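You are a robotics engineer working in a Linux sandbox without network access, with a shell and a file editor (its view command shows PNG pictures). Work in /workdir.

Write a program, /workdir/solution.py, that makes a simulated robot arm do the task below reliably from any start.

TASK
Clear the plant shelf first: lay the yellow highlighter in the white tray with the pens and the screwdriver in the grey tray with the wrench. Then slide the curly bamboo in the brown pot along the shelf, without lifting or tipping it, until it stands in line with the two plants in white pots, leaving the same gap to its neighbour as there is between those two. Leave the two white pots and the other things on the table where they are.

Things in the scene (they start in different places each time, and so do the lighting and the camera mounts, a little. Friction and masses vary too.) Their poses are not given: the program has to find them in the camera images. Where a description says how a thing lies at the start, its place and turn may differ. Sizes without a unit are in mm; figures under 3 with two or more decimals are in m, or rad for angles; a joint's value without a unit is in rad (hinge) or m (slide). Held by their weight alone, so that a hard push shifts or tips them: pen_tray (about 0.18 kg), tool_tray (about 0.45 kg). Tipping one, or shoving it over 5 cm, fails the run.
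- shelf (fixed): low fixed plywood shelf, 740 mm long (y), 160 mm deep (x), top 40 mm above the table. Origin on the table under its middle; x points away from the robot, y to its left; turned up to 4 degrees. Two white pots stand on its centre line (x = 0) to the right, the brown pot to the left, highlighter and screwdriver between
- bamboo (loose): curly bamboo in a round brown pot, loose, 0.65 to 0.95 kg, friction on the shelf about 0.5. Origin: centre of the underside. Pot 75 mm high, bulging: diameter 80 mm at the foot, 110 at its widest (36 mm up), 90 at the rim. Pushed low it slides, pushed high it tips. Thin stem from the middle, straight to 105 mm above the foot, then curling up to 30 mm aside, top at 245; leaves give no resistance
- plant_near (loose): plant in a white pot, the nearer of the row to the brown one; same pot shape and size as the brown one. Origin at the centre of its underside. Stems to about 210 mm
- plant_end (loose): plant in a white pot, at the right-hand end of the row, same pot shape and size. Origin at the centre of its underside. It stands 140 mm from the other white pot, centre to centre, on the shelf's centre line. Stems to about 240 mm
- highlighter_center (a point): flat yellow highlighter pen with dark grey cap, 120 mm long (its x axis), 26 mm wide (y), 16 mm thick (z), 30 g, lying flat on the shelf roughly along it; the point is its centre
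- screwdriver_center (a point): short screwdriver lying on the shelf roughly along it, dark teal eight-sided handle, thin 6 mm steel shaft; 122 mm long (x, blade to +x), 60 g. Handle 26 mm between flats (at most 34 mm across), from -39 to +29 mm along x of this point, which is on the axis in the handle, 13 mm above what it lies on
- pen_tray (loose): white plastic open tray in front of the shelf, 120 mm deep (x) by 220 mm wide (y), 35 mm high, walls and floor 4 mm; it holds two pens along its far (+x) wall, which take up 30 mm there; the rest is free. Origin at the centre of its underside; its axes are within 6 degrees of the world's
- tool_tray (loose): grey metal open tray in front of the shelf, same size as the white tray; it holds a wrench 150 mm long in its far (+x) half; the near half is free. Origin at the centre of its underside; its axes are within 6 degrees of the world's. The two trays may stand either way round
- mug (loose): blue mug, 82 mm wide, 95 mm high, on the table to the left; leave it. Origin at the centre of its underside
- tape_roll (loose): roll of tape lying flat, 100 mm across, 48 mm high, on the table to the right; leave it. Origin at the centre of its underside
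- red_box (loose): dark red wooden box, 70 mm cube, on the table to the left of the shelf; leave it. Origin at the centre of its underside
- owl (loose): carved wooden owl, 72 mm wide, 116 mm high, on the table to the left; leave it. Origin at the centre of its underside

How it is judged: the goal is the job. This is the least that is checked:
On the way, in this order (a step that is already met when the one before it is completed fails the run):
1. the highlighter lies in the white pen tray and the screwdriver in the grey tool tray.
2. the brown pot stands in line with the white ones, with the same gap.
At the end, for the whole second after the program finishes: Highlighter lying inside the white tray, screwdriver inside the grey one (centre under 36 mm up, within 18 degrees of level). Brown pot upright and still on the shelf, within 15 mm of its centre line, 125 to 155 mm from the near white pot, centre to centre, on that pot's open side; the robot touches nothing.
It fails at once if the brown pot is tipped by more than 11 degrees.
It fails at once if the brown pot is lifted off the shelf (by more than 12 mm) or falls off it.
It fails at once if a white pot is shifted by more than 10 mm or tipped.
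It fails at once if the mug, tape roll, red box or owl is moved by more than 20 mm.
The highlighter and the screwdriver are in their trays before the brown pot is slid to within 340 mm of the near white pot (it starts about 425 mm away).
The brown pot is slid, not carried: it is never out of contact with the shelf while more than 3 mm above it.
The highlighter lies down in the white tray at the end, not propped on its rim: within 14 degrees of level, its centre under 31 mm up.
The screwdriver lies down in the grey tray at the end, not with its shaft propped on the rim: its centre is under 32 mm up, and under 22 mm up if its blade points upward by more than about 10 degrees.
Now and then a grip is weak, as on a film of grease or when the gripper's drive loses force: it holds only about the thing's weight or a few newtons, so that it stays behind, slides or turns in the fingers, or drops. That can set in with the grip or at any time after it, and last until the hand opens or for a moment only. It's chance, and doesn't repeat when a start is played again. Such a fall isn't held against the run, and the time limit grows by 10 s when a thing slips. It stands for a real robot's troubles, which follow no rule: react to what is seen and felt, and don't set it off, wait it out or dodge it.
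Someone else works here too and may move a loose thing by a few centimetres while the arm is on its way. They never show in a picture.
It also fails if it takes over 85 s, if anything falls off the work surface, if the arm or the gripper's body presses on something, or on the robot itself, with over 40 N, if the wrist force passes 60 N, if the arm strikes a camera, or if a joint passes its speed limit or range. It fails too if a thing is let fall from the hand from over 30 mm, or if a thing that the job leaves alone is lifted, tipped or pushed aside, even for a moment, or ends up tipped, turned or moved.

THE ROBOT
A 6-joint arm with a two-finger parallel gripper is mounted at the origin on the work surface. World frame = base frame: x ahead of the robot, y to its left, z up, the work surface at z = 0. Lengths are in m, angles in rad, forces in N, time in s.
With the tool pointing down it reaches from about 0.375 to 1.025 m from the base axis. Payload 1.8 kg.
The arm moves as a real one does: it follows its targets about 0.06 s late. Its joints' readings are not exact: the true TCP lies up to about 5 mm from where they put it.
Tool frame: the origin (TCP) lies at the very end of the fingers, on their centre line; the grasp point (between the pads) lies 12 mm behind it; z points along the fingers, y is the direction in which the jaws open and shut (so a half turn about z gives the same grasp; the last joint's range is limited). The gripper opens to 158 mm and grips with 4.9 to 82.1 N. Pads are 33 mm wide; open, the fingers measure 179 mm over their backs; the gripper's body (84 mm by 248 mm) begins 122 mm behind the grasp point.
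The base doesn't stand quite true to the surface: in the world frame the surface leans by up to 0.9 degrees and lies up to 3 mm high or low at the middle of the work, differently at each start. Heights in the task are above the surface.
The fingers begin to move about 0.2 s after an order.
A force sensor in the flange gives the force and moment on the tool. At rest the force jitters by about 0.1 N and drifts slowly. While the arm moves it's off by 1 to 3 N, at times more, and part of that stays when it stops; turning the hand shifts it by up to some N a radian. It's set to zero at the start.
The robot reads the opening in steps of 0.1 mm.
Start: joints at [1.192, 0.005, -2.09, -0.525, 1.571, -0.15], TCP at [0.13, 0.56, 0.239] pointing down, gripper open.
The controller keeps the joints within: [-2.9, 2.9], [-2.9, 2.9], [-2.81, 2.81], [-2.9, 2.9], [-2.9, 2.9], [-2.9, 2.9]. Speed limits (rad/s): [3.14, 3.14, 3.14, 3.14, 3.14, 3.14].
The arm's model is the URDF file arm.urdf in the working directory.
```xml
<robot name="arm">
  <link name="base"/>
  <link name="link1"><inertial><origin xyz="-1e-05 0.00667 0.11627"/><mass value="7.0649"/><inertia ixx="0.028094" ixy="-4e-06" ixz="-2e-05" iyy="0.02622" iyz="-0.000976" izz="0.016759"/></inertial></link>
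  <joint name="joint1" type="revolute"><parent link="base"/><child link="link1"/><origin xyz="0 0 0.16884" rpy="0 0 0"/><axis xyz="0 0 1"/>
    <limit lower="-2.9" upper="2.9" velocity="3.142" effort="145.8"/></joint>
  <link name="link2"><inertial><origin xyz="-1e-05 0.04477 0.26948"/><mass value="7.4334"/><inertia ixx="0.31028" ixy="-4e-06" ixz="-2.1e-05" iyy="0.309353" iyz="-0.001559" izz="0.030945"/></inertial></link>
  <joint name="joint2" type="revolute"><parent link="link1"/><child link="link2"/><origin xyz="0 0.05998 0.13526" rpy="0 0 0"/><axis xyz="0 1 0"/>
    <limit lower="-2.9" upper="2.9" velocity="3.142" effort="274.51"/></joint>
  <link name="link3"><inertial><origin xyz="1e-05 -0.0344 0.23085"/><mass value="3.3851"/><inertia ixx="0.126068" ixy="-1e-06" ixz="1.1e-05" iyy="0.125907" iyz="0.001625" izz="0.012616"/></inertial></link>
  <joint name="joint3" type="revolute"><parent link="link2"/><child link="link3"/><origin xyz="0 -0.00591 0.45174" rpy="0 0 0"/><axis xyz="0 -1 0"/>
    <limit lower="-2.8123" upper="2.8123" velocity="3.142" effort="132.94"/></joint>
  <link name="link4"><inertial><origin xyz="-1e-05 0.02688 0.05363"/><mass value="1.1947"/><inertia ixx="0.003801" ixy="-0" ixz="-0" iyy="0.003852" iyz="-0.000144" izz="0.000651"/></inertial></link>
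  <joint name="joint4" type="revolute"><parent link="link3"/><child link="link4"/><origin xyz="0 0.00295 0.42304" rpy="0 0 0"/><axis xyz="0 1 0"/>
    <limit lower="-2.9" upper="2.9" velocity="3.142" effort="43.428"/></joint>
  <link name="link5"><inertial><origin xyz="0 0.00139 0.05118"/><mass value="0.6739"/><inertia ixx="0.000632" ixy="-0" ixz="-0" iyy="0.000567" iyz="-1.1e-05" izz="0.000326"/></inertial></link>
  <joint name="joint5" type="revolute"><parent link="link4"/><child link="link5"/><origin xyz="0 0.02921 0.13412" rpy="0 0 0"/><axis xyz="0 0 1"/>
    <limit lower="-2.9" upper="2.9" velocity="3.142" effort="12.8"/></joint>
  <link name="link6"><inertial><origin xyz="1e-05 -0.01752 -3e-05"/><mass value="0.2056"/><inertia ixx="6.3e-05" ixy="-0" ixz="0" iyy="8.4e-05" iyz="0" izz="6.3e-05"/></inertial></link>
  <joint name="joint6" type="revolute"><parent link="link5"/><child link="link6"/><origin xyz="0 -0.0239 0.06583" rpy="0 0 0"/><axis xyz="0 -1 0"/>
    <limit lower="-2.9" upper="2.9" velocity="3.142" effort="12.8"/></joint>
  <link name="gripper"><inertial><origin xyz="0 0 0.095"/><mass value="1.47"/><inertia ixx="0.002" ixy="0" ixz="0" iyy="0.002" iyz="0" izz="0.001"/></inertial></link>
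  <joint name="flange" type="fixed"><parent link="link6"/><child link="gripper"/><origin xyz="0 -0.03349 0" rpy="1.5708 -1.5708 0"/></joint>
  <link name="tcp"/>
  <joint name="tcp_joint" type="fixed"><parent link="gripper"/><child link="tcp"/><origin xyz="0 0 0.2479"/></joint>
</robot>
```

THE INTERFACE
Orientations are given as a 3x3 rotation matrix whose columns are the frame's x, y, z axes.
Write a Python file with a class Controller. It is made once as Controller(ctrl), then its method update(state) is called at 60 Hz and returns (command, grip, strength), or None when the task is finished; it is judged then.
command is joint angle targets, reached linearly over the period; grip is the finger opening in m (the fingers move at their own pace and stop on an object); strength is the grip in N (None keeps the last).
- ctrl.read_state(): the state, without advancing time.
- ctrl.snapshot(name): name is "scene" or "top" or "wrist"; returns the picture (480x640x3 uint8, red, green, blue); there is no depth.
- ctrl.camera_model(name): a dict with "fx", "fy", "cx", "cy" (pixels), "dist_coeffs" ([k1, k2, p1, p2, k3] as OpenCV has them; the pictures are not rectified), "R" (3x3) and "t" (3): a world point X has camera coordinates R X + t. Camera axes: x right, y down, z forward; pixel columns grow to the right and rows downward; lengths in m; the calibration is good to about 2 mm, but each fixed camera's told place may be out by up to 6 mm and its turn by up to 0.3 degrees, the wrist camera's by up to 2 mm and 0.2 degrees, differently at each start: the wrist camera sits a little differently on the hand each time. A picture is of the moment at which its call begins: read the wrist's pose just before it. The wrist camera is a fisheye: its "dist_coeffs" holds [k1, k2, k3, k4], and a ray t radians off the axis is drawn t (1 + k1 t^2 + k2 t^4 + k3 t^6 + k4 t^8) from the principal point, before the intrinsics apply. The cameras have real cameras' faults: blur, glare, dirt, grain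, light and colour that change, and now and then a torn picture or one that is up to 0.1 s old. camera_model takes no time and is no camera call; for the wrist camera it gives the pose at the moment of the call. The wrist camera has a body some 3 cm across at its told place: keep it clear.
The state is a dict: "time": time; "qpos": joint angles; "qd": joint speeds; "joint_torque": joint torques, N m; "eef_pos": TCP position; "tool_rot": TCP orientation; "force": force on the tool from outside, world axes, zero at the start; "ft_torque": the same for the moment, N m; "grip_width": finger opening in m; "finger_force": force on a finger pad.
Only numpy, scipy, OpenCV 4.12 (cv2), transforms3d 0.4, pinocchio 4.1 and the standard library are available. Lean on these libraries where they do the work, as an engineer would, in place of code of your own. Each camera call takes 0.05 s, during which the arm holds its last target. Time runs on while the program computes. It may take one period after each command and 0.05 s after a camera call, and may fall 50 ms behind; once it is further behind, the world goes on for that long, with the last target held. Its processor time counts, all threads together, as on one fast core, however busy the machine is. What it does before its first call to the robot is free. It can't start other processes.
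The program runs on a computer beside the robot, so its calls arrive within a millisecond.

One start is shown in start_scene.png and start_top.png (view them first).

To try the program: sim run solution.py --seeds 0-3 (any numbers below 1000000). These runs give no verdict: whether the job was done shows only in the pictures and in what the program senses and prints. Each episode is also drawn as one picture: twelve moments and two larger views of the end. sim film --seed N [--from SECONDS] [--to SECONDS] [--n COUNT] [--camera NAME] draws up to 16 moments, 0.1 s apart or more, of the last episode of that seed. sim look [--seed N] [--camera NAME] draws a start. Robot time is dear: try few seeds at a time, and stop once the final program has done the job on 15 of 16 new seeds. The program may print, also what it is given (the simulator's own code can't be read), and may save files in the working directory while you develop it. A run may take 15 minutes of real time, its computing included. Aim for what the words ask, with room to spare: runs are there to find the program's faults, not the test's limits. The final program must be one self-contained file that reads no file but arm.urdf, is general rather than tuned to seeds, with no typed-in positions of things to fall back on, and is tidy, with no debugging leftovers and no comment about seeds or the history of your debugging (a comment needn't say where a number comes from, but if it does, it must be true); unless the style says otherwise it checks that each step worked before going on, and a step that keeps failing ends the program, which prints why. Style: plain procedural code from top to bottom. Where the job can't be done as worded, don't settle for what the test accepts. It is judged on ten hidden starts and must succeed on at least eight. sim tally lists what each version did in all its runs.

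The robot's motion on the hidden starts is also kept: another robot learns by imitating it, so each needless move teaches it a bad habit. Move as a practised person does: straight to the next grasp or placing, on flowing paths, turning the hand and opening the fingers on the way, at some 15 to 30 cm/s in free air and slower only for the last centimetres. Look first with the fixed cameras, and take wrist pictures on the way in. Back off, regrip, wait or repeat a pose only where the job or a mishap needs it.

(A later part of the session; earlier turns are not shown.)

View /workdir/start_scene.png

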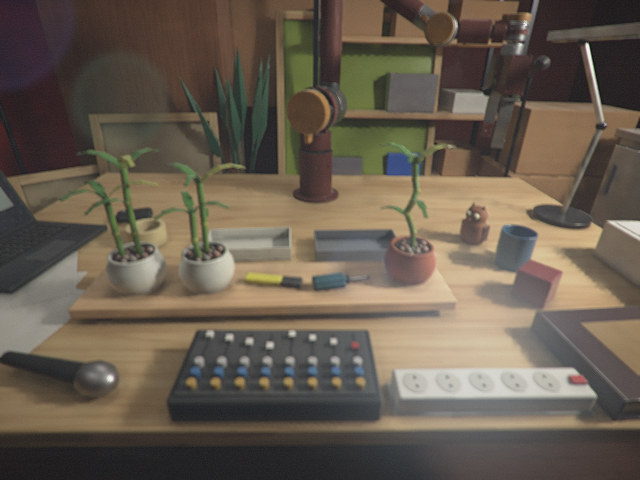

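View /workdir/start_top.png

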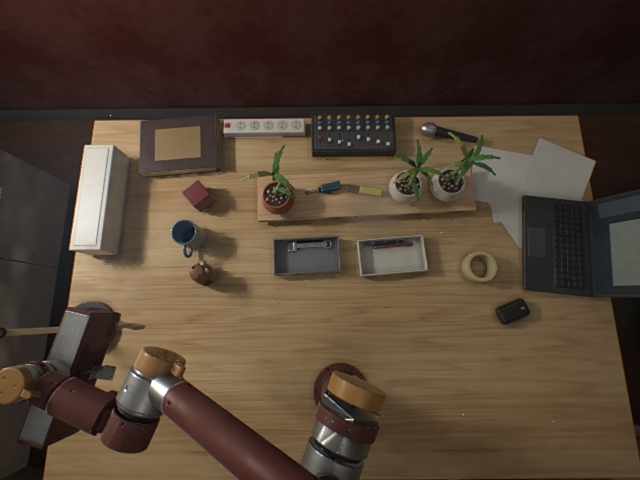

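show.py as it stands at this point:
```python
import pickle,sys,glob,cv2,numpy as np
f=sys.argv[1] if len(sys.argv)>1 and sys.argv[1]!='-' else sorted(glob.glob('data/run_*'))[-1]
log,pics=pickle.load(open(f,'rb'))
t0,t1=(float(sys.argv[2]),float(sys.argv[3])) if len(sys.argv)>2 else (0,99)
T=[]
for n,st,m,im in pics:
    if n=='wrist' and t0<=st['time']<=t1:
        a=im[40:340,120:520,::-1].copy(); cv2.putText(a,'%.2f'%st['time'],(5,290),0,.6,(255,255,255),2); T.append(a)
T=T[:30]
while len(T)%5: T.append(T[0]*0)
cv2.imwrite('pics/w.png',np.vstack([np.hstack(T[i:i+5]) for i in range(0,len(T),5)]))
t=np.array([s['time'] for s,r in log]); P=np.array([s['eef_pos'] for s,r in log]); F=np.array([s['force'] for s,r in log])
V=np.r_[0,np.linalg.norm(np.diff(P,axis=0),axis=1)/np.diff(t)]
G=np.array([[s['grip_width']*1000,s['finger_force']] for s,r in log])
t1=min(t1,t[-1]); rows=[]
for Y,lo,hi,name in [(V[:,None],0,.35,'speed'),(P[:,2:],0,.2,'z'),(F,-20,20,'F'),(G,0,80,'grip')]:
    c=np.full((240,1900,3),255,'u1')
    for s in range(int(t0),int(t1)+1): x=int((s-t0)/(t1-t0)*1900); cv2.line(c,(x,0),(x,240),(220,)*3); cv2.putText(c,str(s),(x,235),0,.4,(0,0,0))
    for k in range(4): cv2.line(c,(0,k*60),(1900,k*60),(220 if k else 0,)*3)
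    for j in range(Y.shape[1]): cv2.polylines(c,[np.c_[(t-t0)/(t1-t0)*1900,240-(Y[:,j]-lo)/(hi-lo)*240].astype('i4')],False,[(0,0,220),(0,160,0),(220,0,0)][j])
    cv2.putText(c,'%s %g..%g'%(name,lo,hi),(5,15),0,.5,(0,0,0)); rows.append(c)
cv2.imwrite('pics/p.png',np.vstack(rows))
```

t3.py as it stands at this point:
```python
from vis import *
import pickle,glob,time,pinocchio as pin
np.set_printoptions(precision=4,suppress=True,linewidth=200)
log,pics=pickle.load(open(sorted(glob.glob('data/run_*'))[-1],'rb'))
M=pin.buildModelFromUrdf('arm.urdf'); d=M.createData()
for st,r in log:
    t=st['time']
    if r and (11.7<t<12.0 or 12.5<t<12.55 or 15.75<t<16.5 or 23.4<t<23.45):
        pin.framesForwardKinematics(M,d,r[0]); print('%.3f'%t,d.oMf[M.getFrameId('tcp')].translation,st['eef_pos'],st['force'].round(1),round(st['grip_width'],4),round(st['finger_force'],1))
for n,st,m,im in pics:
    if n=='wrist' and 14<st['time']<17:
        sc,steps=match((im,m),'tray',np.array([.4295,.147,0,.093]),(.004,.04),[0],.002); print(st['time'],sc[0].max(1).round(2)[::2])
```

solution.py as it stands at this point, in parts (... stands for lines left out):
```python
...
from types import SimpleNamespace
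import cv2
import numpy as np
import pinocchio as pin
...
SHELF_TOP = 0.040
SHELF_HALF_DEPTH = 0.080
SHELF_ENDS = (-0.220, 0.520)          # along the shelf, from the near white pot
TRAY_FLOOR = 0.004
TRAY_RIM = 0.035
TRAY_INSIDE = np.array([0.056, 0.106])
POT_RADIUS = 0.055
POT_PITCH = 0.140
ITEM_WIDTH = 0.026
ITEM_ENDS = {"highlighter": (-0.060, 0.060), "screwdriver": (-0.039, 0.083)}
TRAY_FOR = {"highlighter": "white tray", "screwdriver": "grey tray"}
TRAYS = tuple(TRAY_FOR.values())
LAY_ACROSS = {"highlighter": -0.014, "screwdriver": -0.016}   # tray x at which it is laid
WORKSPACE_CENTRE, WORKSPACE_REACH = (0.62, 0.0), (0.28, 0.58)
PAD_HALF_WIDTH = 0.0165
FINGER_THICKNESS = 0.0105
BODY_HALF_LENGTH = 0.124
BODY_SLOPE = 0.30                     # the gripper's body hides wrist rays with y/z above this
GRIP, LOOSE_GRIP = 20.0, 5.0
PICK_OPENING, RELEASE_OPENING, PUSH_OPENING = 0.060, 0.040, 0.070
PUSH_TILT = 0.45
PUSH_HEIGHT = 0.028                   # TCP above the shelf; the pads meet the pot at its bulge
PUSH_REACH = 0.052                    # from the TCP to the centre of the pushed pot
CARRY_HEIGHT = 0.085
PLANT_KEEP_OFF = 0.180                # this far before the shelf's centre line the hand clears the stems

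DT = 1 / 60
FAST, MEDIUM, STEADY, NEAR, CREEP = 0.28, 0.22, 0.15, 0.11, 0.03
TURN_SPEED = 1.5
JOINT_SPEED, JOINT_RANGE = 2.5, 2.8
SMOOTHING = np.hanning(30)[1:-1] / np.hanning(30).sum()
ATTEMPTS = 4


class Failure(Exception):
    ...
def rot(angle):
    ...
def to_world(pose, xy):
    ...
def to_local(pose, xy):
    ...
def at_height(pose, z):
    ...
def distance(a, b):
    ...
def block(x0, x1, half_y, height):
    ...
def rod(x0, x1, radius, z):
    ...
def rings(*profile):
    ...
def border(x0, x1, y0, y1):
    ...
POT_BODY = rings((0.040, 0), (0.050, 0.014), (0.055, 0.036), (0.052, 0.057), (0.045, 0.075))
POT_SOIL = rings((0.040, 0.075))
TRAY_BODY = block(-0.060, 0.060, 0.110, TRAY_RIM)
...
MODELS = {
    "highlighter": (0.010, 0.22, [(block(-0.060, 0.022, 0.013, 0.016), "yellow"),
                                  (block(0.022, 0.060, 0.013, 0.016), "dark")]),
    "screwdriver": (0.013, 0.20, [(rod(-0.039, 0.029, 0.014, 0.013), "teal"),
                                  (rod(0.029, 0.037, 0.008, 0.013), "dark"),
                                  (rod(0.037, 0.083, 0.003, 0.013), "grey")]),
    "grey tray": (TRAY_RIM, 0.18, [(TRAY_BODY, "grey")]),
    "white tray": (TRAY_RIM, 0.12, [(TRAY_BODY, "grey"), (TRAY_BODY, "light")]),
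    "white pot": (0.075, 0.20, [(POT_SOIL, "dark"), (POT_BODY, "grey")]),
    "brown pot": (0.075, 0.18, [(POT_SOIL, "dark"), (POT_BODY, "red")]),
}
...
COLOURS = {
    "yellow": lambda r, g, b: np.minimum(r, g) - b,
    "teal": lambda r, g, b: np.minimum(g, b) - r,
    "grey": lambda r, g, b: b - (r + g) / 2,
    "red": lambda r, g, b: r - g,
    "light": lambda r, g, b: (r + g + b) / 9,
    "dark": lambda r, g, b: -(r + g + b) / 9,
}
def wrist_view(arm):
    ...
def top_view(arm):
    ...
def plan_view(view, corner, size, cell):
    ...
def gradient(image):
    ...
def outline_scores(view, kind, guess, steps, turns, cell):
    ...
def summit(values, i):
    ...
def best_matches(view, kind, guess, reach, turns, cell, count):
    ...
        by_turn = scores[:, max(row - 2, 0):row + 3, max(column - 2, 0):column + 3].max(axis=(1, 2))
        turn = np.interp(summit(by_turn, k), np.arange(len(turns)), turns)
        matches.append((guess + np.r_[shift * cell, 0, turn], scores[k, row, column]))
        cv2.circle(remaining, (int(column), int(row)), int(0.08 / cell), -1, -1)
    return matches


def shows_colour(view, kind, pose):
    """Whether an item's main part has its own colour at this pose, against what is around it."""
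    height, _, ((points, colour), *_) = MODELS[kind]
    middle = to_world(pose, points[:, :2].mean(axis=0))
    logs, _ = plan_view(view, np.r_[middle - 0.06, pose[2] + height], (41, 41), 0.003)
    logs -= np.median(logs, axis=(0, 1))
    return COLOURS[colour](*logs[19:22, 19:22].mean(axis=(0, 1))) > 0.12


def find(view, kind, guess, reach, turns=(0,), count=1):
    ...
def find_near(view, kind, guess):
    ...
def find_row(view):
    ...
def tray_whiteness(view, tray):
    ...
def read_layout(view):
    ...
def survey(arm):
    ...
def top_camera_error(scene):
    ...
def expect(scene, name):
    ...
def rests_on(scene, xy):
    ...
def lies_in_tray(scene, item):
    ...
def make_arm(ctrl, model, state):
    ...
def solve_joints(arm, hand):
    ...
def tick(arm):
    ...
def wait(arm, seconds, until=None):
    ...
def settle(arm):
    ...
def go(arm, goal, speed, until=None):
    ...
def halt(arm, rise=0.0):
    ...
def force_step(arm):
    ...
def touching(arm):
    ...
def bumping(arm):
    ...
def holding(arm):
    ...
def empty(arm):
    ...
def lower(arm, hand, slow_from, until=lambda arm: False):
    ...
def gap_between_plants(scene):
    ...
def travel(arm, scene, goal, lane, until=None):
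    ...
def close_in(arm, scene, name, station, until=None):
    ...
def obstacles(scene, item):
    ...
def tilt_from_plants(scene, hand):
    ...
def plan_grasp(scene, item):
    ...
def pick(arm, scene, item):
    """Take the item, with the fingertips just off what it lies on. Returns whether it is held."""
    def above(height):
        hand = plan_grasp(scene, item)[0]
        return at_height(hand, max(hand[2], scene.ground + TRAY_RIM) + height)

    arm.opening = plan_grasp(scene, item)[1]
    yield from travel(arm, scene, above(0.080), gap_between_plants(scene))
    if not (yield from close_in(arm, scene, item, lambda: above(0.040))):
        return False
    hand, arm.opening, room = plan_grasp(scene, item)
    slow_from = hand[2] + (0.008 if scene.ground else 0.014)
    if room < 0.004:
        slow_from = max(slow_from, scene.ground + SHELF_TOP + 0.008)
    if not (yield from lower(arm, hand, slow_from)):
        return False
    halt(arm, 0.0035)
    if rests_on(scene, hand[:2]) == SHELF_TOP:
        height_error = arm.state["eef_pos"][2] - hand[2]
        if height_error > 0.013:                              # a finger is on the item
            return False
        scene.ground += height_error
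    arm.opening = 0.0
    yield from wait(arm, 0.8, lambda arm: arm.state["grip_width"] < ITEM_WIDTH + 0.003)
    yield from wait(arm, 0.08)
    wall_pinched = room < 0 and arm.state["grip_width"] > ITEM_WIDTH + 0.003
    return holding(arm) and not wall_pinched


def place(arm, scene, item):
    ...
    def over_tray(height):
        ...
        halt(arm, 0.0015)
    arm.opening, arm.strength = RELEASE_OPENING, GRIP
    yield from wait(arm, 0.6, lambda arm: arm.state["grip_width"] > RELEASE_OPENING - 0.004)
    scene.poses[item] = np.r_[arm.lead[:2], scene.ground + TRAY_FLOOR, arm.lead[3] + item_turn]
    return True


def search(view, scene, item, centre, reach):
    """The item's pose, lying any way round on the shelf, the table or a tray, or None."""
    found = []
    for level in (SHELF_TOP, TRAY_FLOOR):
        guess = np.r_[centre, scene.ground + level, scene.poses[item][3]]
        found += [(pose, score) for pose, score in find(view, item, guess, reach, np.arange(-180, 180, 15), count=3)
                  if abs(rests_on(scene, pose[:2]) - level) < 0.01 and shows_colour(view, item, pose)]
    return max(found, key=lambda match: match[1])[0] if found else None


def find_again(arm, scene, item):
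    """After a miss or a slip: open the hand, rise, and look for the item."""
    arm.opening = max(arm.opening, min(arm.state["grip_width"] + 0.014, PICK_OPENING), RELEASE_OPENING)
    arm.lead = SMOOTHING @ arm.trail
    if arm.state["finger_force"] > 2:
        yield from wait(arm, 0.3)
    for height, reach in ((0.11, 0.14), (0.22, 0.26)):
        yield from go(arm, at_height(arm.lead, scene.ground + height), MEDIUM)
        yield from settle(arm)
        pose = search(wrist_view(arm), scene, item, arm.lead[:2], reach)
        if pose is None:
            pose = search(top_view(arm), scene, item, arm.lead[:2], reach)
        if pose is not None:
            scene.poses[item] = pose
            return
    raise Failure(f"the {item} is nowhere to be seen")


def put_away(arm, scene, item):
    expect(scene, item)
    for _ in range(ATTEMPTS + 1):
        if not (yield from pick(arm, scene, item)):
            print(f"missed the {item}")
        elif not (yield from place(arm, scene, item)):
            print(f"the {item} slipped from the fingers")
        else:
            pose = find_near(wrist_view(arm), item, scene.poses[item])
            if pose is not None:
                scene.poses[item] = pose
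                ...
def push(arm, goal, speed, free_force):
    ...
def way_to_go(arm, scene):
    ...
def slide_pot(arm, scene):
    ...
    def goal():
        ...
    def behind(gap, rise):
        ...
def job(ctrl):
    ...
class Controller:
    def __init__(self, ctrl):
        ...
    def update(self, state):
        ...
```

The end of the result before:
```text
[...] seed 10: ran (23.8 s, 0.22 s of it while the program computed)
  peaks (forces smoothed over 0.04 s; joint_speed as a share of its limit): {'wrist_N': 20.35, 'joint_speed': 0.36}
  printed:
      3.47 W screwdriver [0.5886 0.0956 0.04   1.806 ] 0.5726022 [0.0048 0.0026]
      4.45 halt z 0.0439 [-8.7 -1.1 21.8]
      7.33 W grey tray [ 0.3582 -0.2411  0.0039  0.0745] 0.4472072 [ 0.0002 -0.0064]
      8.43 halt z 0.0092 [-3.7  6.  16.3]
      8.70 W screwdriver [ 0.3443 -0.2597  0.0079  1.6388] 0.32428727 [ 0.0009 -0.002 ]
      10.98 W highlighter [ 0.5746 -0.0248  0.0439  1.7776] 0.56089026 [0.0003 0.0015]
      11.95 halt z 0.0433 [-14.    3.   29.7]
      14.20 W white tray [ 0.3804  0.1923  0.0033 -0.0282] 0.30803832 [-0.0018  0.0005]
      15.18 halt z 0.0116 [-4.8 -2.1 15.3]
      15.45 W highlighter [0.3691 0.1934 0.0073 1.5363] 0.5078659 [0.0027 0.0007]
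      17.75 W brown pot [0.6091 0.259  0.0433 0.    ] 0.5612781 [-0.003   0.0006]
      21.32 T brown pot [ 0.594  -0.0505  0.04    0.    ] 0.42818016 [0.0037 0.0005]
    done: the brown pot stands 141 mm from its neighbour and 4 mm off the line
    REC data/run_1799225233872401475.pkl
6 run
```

```bash
cd /workdir; sed -i 's/0.15, 0.11, 0.03$/0.15, 0.11, 0.022/; s/(0.008 if scene.ground else 0.014)/(0.008 if scene.ground else 0.013)/' solution.py
cat > fault_tail.py <<'E'

_upd = Controller.update
def _u(s, st):
    r = _upd(s, st)
    if r is None: return r
    if not hasattr(s, 'rng'):
        s.rng = np.random.default_rng(int(s.spy.pics[0][3].sum())); s.n = 0; s.t0 = None; s.armed = False
    if _G[0] and st['finger_force'] > 10 and st['grip_width'] < .03 and r[1] == 0:
        _G[0] = False; s.t0 = st['time'] + s.rng.uniform(0.1, 1.7); print('  INJECT drop at %.2f' % s.t0)
    if s.t0 and s.t0 < st['time'] < s.t0 + .17: r = (r[0], .034, r[2])
    return r
Controller.update = _u
_G = [False]
_put = put_away
def put_away(arm, scene, item):
    _G[0] = True
    yield from _put(arm, scene, item)
_exp = expect
def expect(scene, name):
    _exp(scene, name)
    rng = np.random.default_rng(int(abs(scene.from_top[name][1]) * 1e6))
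    if rng.random() < .4:
        a = rng.uniform(0, 6.28); d = .035 * np.array([np.cos(a), np.sin(a)]) * ([1, .5] if name in ITEM_ENDS else 1)
        scene.poses[name][:2] += d; print('  INJECT shift', name, d)
E
cat solution.py rec_tail.py fault_tail.py > recf.py; sim run recf.py --seeds 11-14 | grep -v drawn
```

```text
seed 11: ran (27.14 s, 0.72 s of it while the program computed)
  peaks (forces smoothed over 0.04 s; joint_speed as a share of its limit): {'wrist_N': 13.33, 'joint_speed': 0.38}
  printed:
      3.98 W screwdriver [ 0.6174 -0.1127  0.04    1.7977] 0.52222115 [0.0092 0.0052]
      5.21 halt z 0.0425 [-5.8  1.6  9.9]
      INJECT drop at 6.94
      7.17 W grey tray [ 0.4391 -0.1479  0.0017  0.0659] 0.4483717 [-0.0027 -0.0037]
    the screwdriver slipped from the fingers
      8.12 W screwdriver [ 0.4187 -0.1691  0.0417  1.5236] 0.2519844 [-0.0074 -0.0074]
      8.12 W screwdriver [ 0.4203 -0.1552  0.0057  1.5604] 0.32003158 [-0.0058  0.0065]
      10.15 W highlighter [0.6267 0.0298 0.0417 1.5021] 0.50078577 [0.0013 0.0002]
      11.20 halt z 0.0414 [-14.6   1.7  22.2]
      INJECT drop at 12.13
      INJECT shift white tray [-0.0288  0.0199]
    the highlighter slipped from the fingers
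      13.17 W highlighter [ 0.5739 -0.0244  0.0414 -1.6068] 0.3821952 [ 0.0679 -0.0365]
      13.17 W highlighter [ 0.5853 -0.023   0.0054 -1.6229] 0.4424367 [ 0.0793 -0.035 ]
      14.11 W highlighter [ 0.5746 -0.027   0.0414 -1.6076] 0.40675154 [ 0.0007 -0.0025]
      15.16 halt z 0.0412 [-14.9   2.8  23. ]
      INJECT shift white tray [-0.0288  0.0199]
      17.39 W white tray [0.4325 0.1251 0.0012 0.0065] 0.30232638 [ 0.0272 -0.0177]
      17.94 W white tray [0.4324 0.1247 0.0012 0.0112] 0.3208564 [-0.     -0.0004]
      18.99 halt z 0.0102 [-0.5 -1.   4.1]
      19.26 W highlighter [ 0.4168  0.1248  0.0052 -1.5741] 0.42300633 [-0.0017  0.0003]
      21.46 W brown pot [0.6229 0.1706 0.0412 0.    ] 0.48129168 [-0.0013  0.0012]
      24.66 T brown pot [ 0.6082 -0.1094  0.04    0.    ] 0.2928887 [-0.0025  0.0028]
    done: the brown pot stands 143 mm from its neighbour and 3 mm off the line
    REC data/run_1799225281483503579.pkl
seed 12: ran (32.36 s, 0.71 s of it while the program computed)
  peaks (forces smoothed over 0.04 s; joint_speed as a share of its limit): {'wrist_N': 13.0, 'joint_speed': 0.63}
  printed:
      3.91 W highlighter [ 0.5526 -0.1284  0.04    1.3806] 0.5309442 [ 0.0079 -0.0022]
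      4.91 halt z 0.0463 [-9.7  3.4 17.4]
      INJECT drop at 5.75
    the highlighter slipped from the fingers
      6.79 W highlighter [ 0.5204 -0.1348  0.0463  1.2924] 0.32319546 [0.0766 0.0014]
      6.79 W highlighter [ 0.5311 -0.134   0.0103  1.3046] 0.3689215 [0.0873 0.0022]
      7.74 W highlighter [ 0.5206 -0.1379  0.0463  1.2732] 0.5262119 [ 0.0002 -0.0031]
      8.82 halt z 0.0463 [-7.2  3.  13.5]
      10.84 W white tray [ 0.3721 -0.235   0.0058 -0.0211] 0.4355792 [-0.0031 -0.0052]
      12.11 halt z 0.0108 [-2.6  3.3 10.4]
      12.38 W highlighter [ 0.3581 -0.2341  0.0098  1.5358] 0.4835429 [0.0001 0.0006]
      14.57 W screwdriver [ 0.5733 -0.0116  0.0458  1.763 ] 0.5280445 [-0.0017  0.0017]
      15.62 halt z 0.0456 [-13.5   1.4  20.4]
      INJECT drop at 17.19
    the screwdriver slipped from the fingers
      18.23 W screwdriver [0.3947 0.0205 0.0456 1.4296] 0.3924293 [ 0.0319 -0.0507]
      18.23 W screwdriver [0.4037 0.0267 0.0096 1.4371] 0.48068988 [ 0.0409 -0.0445]
      19.23 W screwdriver [0.4045 0.0259 0.0096 1.4571] 0.5399201 [ 0.0008 -0.0009]
      20.71 halt z 0.0030 [-7.8  1.6 13.3]
      23.04 W grey tray [0.3566 0.2484 0.0056 0.0492] 0.42318717 [-0.0025  0.0013]
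      24.39 halt z 0.0076 [-6.2 -2.7 13.8]
      24.66 W screwdriver [0.3433 0.2311 0.0096 1.6279] 0.307772 [ 0.0019 -0.0011]
      26.48 W brown pot [0.5496 0.1375 0.0456 0.    ] 0.4956024 [-0.0007  0.003 ]
      29.88 T brown pot [ 0.549  -0.1514  0.04    0.    ] 0.33972403 [ 0.0016 -0.0028]
    done: the brown pot stands 137 mm from its neighbour and 2 mm off the line
    REC data/run_1799225284659299951.pkl
seed 13: ran (27.19 s, 0.69 s of it while the program computed)
  peaks (forces smoothed over 0.04 s; joint_speed as a share of its limit): {'wrist_N': 9.62, 'joint_speed': 0.34}
  printed:
      INJECT shift highlighter [0.0143 0.016 ]
      3.83 W highlighter [0.6199 0.0269 0.04   1.617 ] 0.4665884 [-0.0205 -0.0184]
      4.33 W highlighter [0.6196 0.027  0.04   1.6245] 0.54491925 [-0.0003  0.0002]
      5.43 halt z 0.0421 [-5.3  0.3 12.7]
      INJECT drop at 5.90
      INJECT shift white tray [-0.0037 -0.0348]
    the highlighter slipped from the fingers
      6.98 W highlighter [0.6153 0.0267 0.0421 1.6417] 0.47946468 [0.0028 0.0156]
      6.98 W highlighter [0.6188 0.0383 0.0061 1.6462] 0.41383943 [0.0063 0.0272]
      7.65 W highlighter [0.6155 0.0281 0.0421 1.6394] 0.49837962 [0.0003 0.0014]
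      8.68 halt z 0.0421 [-8.7  0.7 21.9]
      INJECT shift white tray [-0.0037 -0.0348]
      11.05 W white tray [ 0.4006 -0.1733  0.0021 -0.0397] 0.32356888 [0.0037 0.0315]
      11.58 W white tray [ 0.4008 -0.1728  0.0021 -0.0429] 0.35754356 [0.0002 0.0005]
      12.73 halt z 0.0083 [-1.  1.  7.]
      13.00 W highlighter [ 0.3849 -0.1741  0.0061  1.5436] 0.49132827 [-0.0018 -0.0019]
      14.90 W screwdriver [ 0.6303 -0.1147  0.0421  1.7735] 0.55341023 [0.     0.0019]
      15.97 halt z 0.0419 [-5.2  2.  10.6]
      INJECT drop at 17.71
    the screwdriver slipped from the fingers
      18.78 W screwdriver [0.4162 0.0699 0.0413 1.5554] 0.2846147 [ 0.0178 -0.0189]
      18.78 W screwdriver [0.4222 0.0789 0.0053 1.5344] 0.34351283 [ 0.0237 -0.0099]
      INJECT shift brown pot [-0.0037 -0.0348]
      20.77 W brown pot [0.593  0.1636 0.0413 0.    ] 0.5102306 [0.0029 0.033 ]
      21.32 W brown pot [0.5914 0.1641 0.0413 0.    ] 0.5149212 [-0.0015  0.0004]
      24.71 T brown pot [ 0.6156 -0.1201  0.04    0.    ] 0.30156365 [ 0.0011 -0.0028]
    done: the brown pot stands 137 mm from its neighbour and 1 mm off the line
    REC data/run_1799225280434529389.pkl
seed 14: ran (37.69 s, 1.99 s of it while the program computed)
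  peaks (forces smoothed over 0.04 s; joint_speed as a share of its limit): {'wrist_N': 14.66, 'joint_speed': 0.63}
  printed:
      3.72 W highlighter [0.628  0.0544 0.04   1.5104] 0.50350386 [ 0.0073 -0.0016]
      4.80 halt z 0.0442 [-6.   1.   8.4]
      INJECT drop at 6.14
    the highlighter slipped from the fingers
      7.18 W highlighter [ 0.4851 -0.1153  0.0442  1.438 ] 0.2548319 [ 0.0424 -0.0089]
      7.18 W highlighter [ 0.4973 -0.1139  0.0082  1.5591] 0.25912738 [ 0.0546 -0.0075]
      7.18 T highlighter [ 0.4913 -0.0521  0.0442  2.0579] 0.24596131 [0.0486 0.0543]
      7.18 T highlighter [ 0.5048 -0.0531  0.0082  1.9292] 0.24950391 [0.0621 0.0533]
      8.78 W highlighter [ 0.4935 -0.0957  0.0442  1.3511] 0.3015029 [0.0507 0.0108]
      8.78 W highlighter [ 0.5002 -0.0869  0.0082  1.337 ] 0.3070482 [0.0575 0.0195]
      10.11 W highlighter [ 0.4985 -0.0624  0.0082  1.5431] 0.4743853 [-0.0017  0.0245]
      10.62 W highlighter [ 0.4954 -0.0591  0.0082  1.5948] 0.5315693 [-0.0031  0.0032]
      13.51 halt z 0.0031 [-13.8   2.9  22.6]
      15.49 W white tray [ 0.4158 -0.1648  0.0042 -0.0254] 0.388875 [-0.005  -0.0031]
      16.76 halt z 0.0089 [-5.4  2.6 13. ]
      17.02 W highlighter [ 0.4    -0.1759  0.0082  1.5814] 0.5048444 [-0.0021 -0.0254]
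      18.81 W screwdriver [ 0.6191 -0.0906  0.0442  1.5766] 0.51942456 [-0.0006  0.0009]
      19.84 halt z 0.0454 [-7.7  1.4 11.9]
      INJECT drop at 21.63
      22.01 W grey tray [0.4274 0.1245 0.0045 0.0926] 0.39924428 [0.0002 0.0014]
    the screwdriver slipped from the fingers
      22.77 W screwdriver [0.473  0.0603 0.0445 1.6463] 0.27506045 [ 0.0601 -0.0459]
      22.77 W screwdriver [0.4845 0.0571 0.0085 1.6751] 0.2819489 [ 0.0717 -0.0491]
      22.77 T screwdriver [0.425  0.2202 0.0445 3.1806] 0.24554186 [0.0121 0.114 ]
      22.77 T screwdriver [0.435  0.227  0.0085 3.1899] 0.24803561 [0.0222 0.1208]
      25.03 W screwdriver [0.4368 0.2243 0.0085 3.1493] 0.23191024 [ 0.0017 -0.0026]
      27.53 halt z 0.0126 [-2.   0.1  5.5]
    missed the screwdriver
      29.17 W screwdriver [0.3963 0.1193 0.0445 1.7229] 0.30904627 [-0.0305 -0.105 ]
      29.17 W screwdriver [0.3829 0.1138 0.0085 1.748 ] 0.3851715 [-0.0439 -0.1105]
      31.82 W brown pot [0.6266 0.2079 0.0445 0.    ] 0.469453 [-0.0008  0.0006]
      35.21 T brown pot [ 0.6309 -0.0838  0.04    0.    ] 0.3856163 [ 0.0003 -0.0002]
    done: the brown pot stands 140 mm from its neighbour and 0 mm off the line
    REC data/run_1799225291157470268.pkl
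4 run
```

```bash
cd /workdir; python show.py data/run_1799225291157470268.pkl; ls pics | tail -20
```

View /workdir/pics/w.png

View /workdir/pics/p.png

```text
film_13_0.png
film_17_1.png
film_17_2.png
film_17_3.png
film_17_4.png
film_23_10.png
film_23_5.png
film_23_6.png
film_23_7.png
film_23_8.png
film_23_9.png
film_27_11.png
film_27_12.png
film_27_13.png
film_27_14.png
m_scene.png
m_top.png
o.png
p.png
w.png
```

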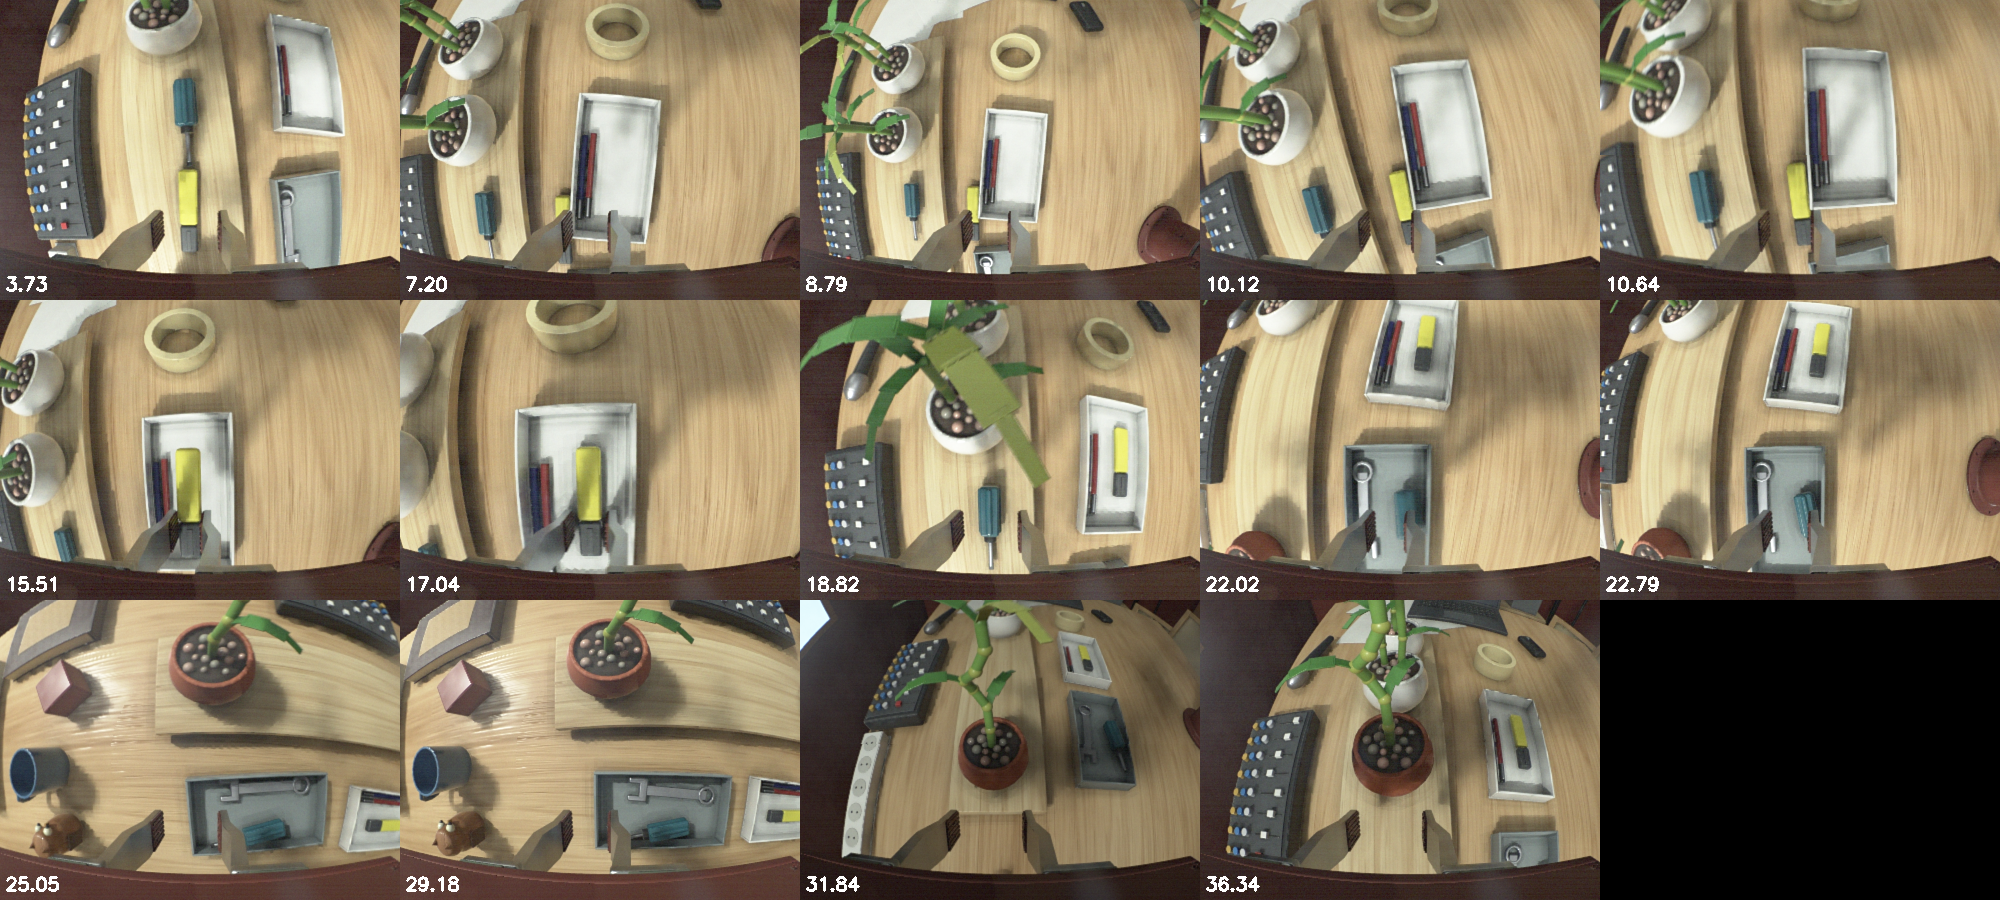

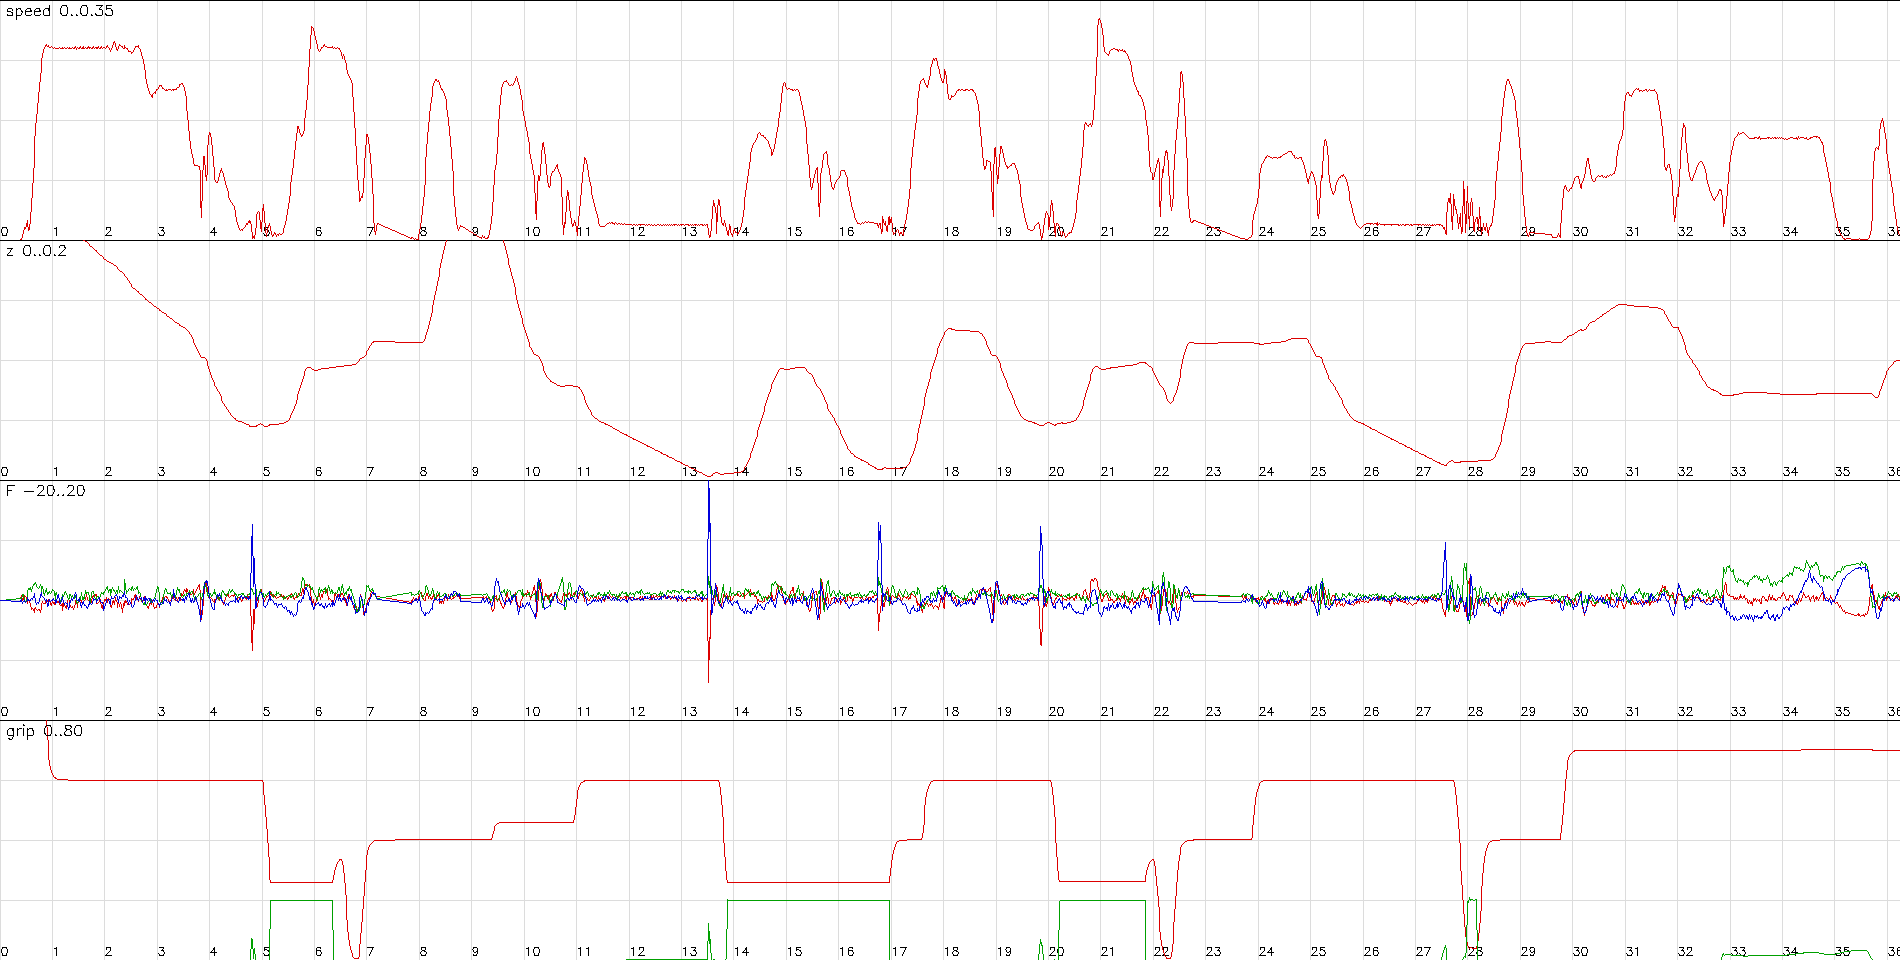

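```bash
cd /workdir; python - <<'E'
s=open('solution.py').read()
def rep(a,b):
    global s
    assert s.count(a)==1,a
    s=s.replace(a,b)
def between(a,b,new):
    global s
    i=s.index(a); j=s.index(b,i); s=s[:i]+new+s[j:]
between('def shows_colour(','def find(','''def colour_spots(view, item, centre, reach):
    """Up to three places with a patch of the item's main colour that is no wider than the item."""
    height, _, ((_, colour), *_) = MODELS[item]
    cell = 0.003
    corner = centre[:3] + [-reach, -reach, height]
    logs, in_sight = plan_view(view, corner, [int(2 * reach / cell)] * 2, cell)
    tint = COLOURS[colour](*cv2.split(logs - np.median(logs[in_sight], axis=0)))
    narrow = cv2.morphologyEx(tint, cv2.MORPH_TOPHAT, np.ones((17, 17), np.uint8)) * in_sight
    strength = cv2.blur(cv2.erode(narrow, np.ones((3, 3), np.uint8)), (5, 5))
    spots = []
    for _ in range(3):
        _, peak, _, cell_index = cv2.minMaxLoc(strength)
        if peak > 0.10:
            spots.append(corner[:2] + np.multiply(cell_index, cell))
        cv2.circle(strength, cell_index, int(0.07 / cell), 0, -1)
    return spots


''')
between('def search(','def put_away(','''def search(view, scene, item, centre, reach):
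    """The item's pose, lying any way round on the shelf, the table or a tray, or None."""
    coloured_middle = MODELS[item][2][0][0][:, :2].mean(axis=0)
    found = []
    for level in (SHELF_TOP, TRAY_FLOOR):
        for spot in colour_spots(view, item, np.r_[centre, scene.ground + level], reach):
            guess = np.r_[spot, scene.ground + level, scene.poses[item][3]]
            for pose, score in find(view, item, guess, 0.045, np.arange(-180, 180, 15)):
                along, aside = np.abs(to_local(pose, spot) - coloured_middle)
                if along < 0.040 and aside < 0.012 and abs(rests_on(scene, pose[:2]) - level) < 0.01 and score > 0.27:
                    found.append((pose, score))
    return max(found, key=lambda match: match[1])[0] if found else None


def find_again(arm, scene, item):
    """After a miss or a slip: let go, rise, and look for the item with the fingers out of the way."""
    arm.opening = max(arm.opening, arm.state["grip_width"] + 0.008)
    arm.lead = SMOOTHING @ arm.trail
    if arm.state["finger_force"] > 2 and not empty(arm):
        yield from wait(arm, 0.3)
    for height, opening, reach in ((0.12, 0.125, 0.15), (0.22, PICK_OPENING, 0.26), (0.30, 0.150, 0.32)):
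        yield from go(arm, at_height(arm.lead, scene.ground + height), MEDIUM)
        arm.opening = opening
        yield from settle(arm)
        pose = search(wrist_view(arm), scene, item, arm.lead[:2], reach)
        if pose is None and height > 0.2:
            pose = search(top_view(arm), scene, item, arm.lead[:2], reach)
        if pose is not None:
            scene.poses[item] = pose
            return
    raise Failure(f"the {item} is nowhere to be seen")


''')
open('solution.py','w').write(s)
E
cat > t9.py <<'E'
import solution as S, numpy as np, pickle, glob,time
from types import SimpleNamespace as NS
np.set_printoptions(precision=3,suppress=True,linewidth=220)
for f in sorted(glob.glob('data/run_*'))[-4:]+sorted(glob.glob('data/run_*'))[:1]:
    log,pics=pickle.load(open(f,'rb')); print(f)
    v=NS(image=pics[0][3],camera=pics[0][2],wrist=False); sh,P=S.read_layout(v)
    sc=NS(shelf=sh,poses=P,ground=.003)
    for n,st,m,im in pics[3:]:
        if n=='scene' or st['eef_pos'][2]<.095: continue
        v=NS(image=im,camera=m,wrist=n=='wrist'); t=time.process_time()
        print(n,round(st['time'],1),st['eef_pos'],*[S.search(v,sc,k,st['eef_pos'][:2],.26) for k in S.ITEM_ENDS],round(time.process_time()-t,2))
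E
python t9.py
```

```text
data/run_1799225280434529389.pkl
wrist 3.9 [0.636 0.042 0.108] [0.619 0.026 0.043 1.626] [ 0.63  -0.116  0.043  1.778] 0.84
wrist 7.0 [0.612 0.009 0.112] [0.615 0.026 0.043 1.64 ] [ 0.63  -0.116  0.043  1.769] 0.85
wrist 7.7 [0.615 0.026 0.114] [0.616 0.028 0.043 1.638] [ 0.631 -0.114  0.043  1.775] 0.84
wrist 14.9 [ 0.624 -0.115  0.111] [ 0.387 -0.175  0.007  1.574] [ 0.63  -0.115  0.043  1.772] 0.87
wrist 18.8 [0.397 0.091 0.112] [ 0.385 -0.173  0.007  1.544] [0.422 0.078 0.007 1.532] 0.84
wrist 20.8 [0.58  0.239 0.13 ] None [0.424 0.078 0.007 1.366] 0.86
wrist 21.3 [0.588 0.249 0.104] None [0.422 0.079 0.007 1.396] 0.89
top 25.7 [ 0.601 -0.029  0.095] [ 0.391 -0.17   0.007  1.55 ] None 0.82
data/run_1799225281483503579.pkl
wrist 4.0 [ 0.607 -0.116  0.112] [ 0.462 -0.201  0.007  1.942] [ 0.617 -0.113  0.043  1.798] 0.87
wrist 8.1 [ 0.425 -0.16   0.111] None [ 0.42  -0.155  0.007  1.557] 0.85
wrist 10.2 [0.622 0.027 0.11 ] [0.626 0.03  0.043 1.505] [ 0.423 -0.154  0.007  1.537] 0.85
wrist 13.2 [0.508 0.01  0.115] [ 0.573 -0.024  0.043 -1.617] [ 0.421 -0.154  0.007  1.527] 0.85
wrist 14.1 [ 0.571 -0.02   0.109] [0.576 0.011 0.043 1.527] [ 0.422 -0.155  0.007  1.527] 0.84
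wrist 21.5 [0.62  0.276 0.13 ] [0.421 0.162 0.007 1.55 ] None 0.85
top 25.7 [ 0.619 -0.016  0.1  ] [0.407 0.157 0.007 1.578] None 0.82
wrist 25.8 [ 0.619 -0.016  0.1  ] None [ 0.423 -0.153  0.007  1.53 ] 0.83
data/run_1799225284659299951.pkl
wrist 3.9 [ 0.544 -0.124  0.111] [ 0.552 -0.129  0.043  1.382] None 0.84
wrist 6.8 [ 0.443 -0.139  0.118] [ 0.52  -0.135  0.043  1.29 ] [ 0.423 -0.283  0.007  1.607] 0.84
wrist 7.8 [ 0.518 -0.133  0.115] [ 0.521 -0.137  0.043  1.271] None 0.84
wrist 14.6 [ 0.568 -0.017  0.114] [ 0.36  -0.233  0.007  1.513] [ 0.573 -0.011  0.043  1.763] 0.79
wrist 18.2 [0.363 0.073 0.117] None [0.404 0.027 0.007 1.437] 0.79
wrist 19.2 [0.404 0.027 0.111] [ 0.359 -0.233  0.007  1.54 ] [0.406 0.027 0.007 1.458] 0.78
wrist 26.5 [0.544 0.244 0.136] None [0.343 0.234 0.007 1.55 ] 0.84
top 30.9 [ 0.549 -0.061  0.102] [ 0.352 -0.228  0.007  1.542] [ 0.416 -0.287  0.007  1.64 ] 0.81
wrist 31.0 [ 0.549 -0.061  0.102] [ 0.36  -0.234  0.007  1.501] [ 0.39  -0.245  0.007  1.575] 0.85
data/run_1799225291157470268.pkl
wrist 3.7 [0.619 0.052 0.112] [0.628 0.053 0.043 1.51 ] [ 0.621 -0.091  0.043  1.574] 0.82
wrist 7.2 [ 0.443 -0.107  0.115] None [ 0.62  -0.091  0.043  1.592] 0.84
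top 7.4 [ 0.442 -0.107  0.114] None [ 0.614 -0.088  0.043  1.57 ] 0.84
top 7.5 [ 0.442 -0.107  0.115] None [ 0.614 -0.089  0.043  1.58 ] 0.82
top 7.5 [ 0.443 -0.107  0.115] None [ 0.614 -0.089  0.043  1.568] 0.83
wrist 8.8 [ 0.442 -0.106  0.223] [ 0.5   -0.087  0.007  1.341] [ 0.621 -0.091  0.043  1.578] 0.83
wrist 10.1 [ 0.511 -0.069  0.11 ] [ 0.499 -0.062  0.007  1.531] [ 0.621 -0.092  0.043  1.574] 0.84
wrist 18.8 [ 0.613 -0.094  0.114] [ 0.404 -0.175  0.007  1.546] [ 0.619 -0.09   0.043  1.578] 0.84
wrist 22.8 [0.412 0.107 0.114] None None 0.8
top 23.2 [0.413 0.107 0.115] [ 0.395 -0.17   0.007  1.555] None 0.85
top 23.2 [0.413 0.106 0.115] [ 0.395 -0.17   0.007  1.555] None 0.85
top 23.3 [0.413 0.107 0.115] [ 0.395 -0.17   0.007  1.556] None 0.86
wrist 25.1 [0.434 0.224 0.108] None [0.392 0.121 0.007 1.856] 0.9
wrist 29.2 [0.424 0.224 0.114] None [0.382 0.113 0.007 1.75 ] 0.88
wrist 31.8 [0.619 0.317 0.132] None [0.389 0.112 0.007 1.69 ] 0.91
top 36.2 [0.631 0.005 0.099] [ 0.396 -0.171  0.007  1.566] [0.375 0.117 0.007 1.827] 0.86
wrist 36.3 [0.631 0.006 0.099] [ 0.405 -0.168  0.007  1.508] None 0.88
data/run_1799224686485052553.pkl
wrist 4.0 [ 0.637 -0.102  0.107] None [ 0.482 -0.22   0.007  1.584] 0.92
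wrist 10.6 [0.646 0.005 0.123] [ 0.412 -0.156  0.007  1.645] [0.66  0.017 0.043 1.666] 0.9
wrist 10.9 [0.66  0.011 0.104] [ 0.414 -0.155  0.007  1.649] [0.66  0.017 0.043 1.668] 0.88
wrist 18.5 [0.642 0.279 0.132] None [0.413 0.121 0.007 1.624] 0.91
wrist 18.8 [0.651 0.274 0.113] None [0.412 0.121 0.007 1.618] 0.89
wrist 24.7 [ 0.642 -0.015  0.1  ] None [ 0.85  -0.278  0.007  1.125] 0.9
top 24.7 [ 0.642 -0.015  0.1  ] [ 0.411 -0.156  0.007  1.663] [0.728 0.102 0.043 3.176] 0.86
top 24.8 [ 0.642 -0.015  0.1  ] [ 0.411 -0.156  0.007  1.663] [0.727 0.102 0.043 3.171] 0.87
wrist 24.9 [ 0.642 -0.015  0.1  ] None [ 0.85  -0.278  0.007  1.132] 0.92
```

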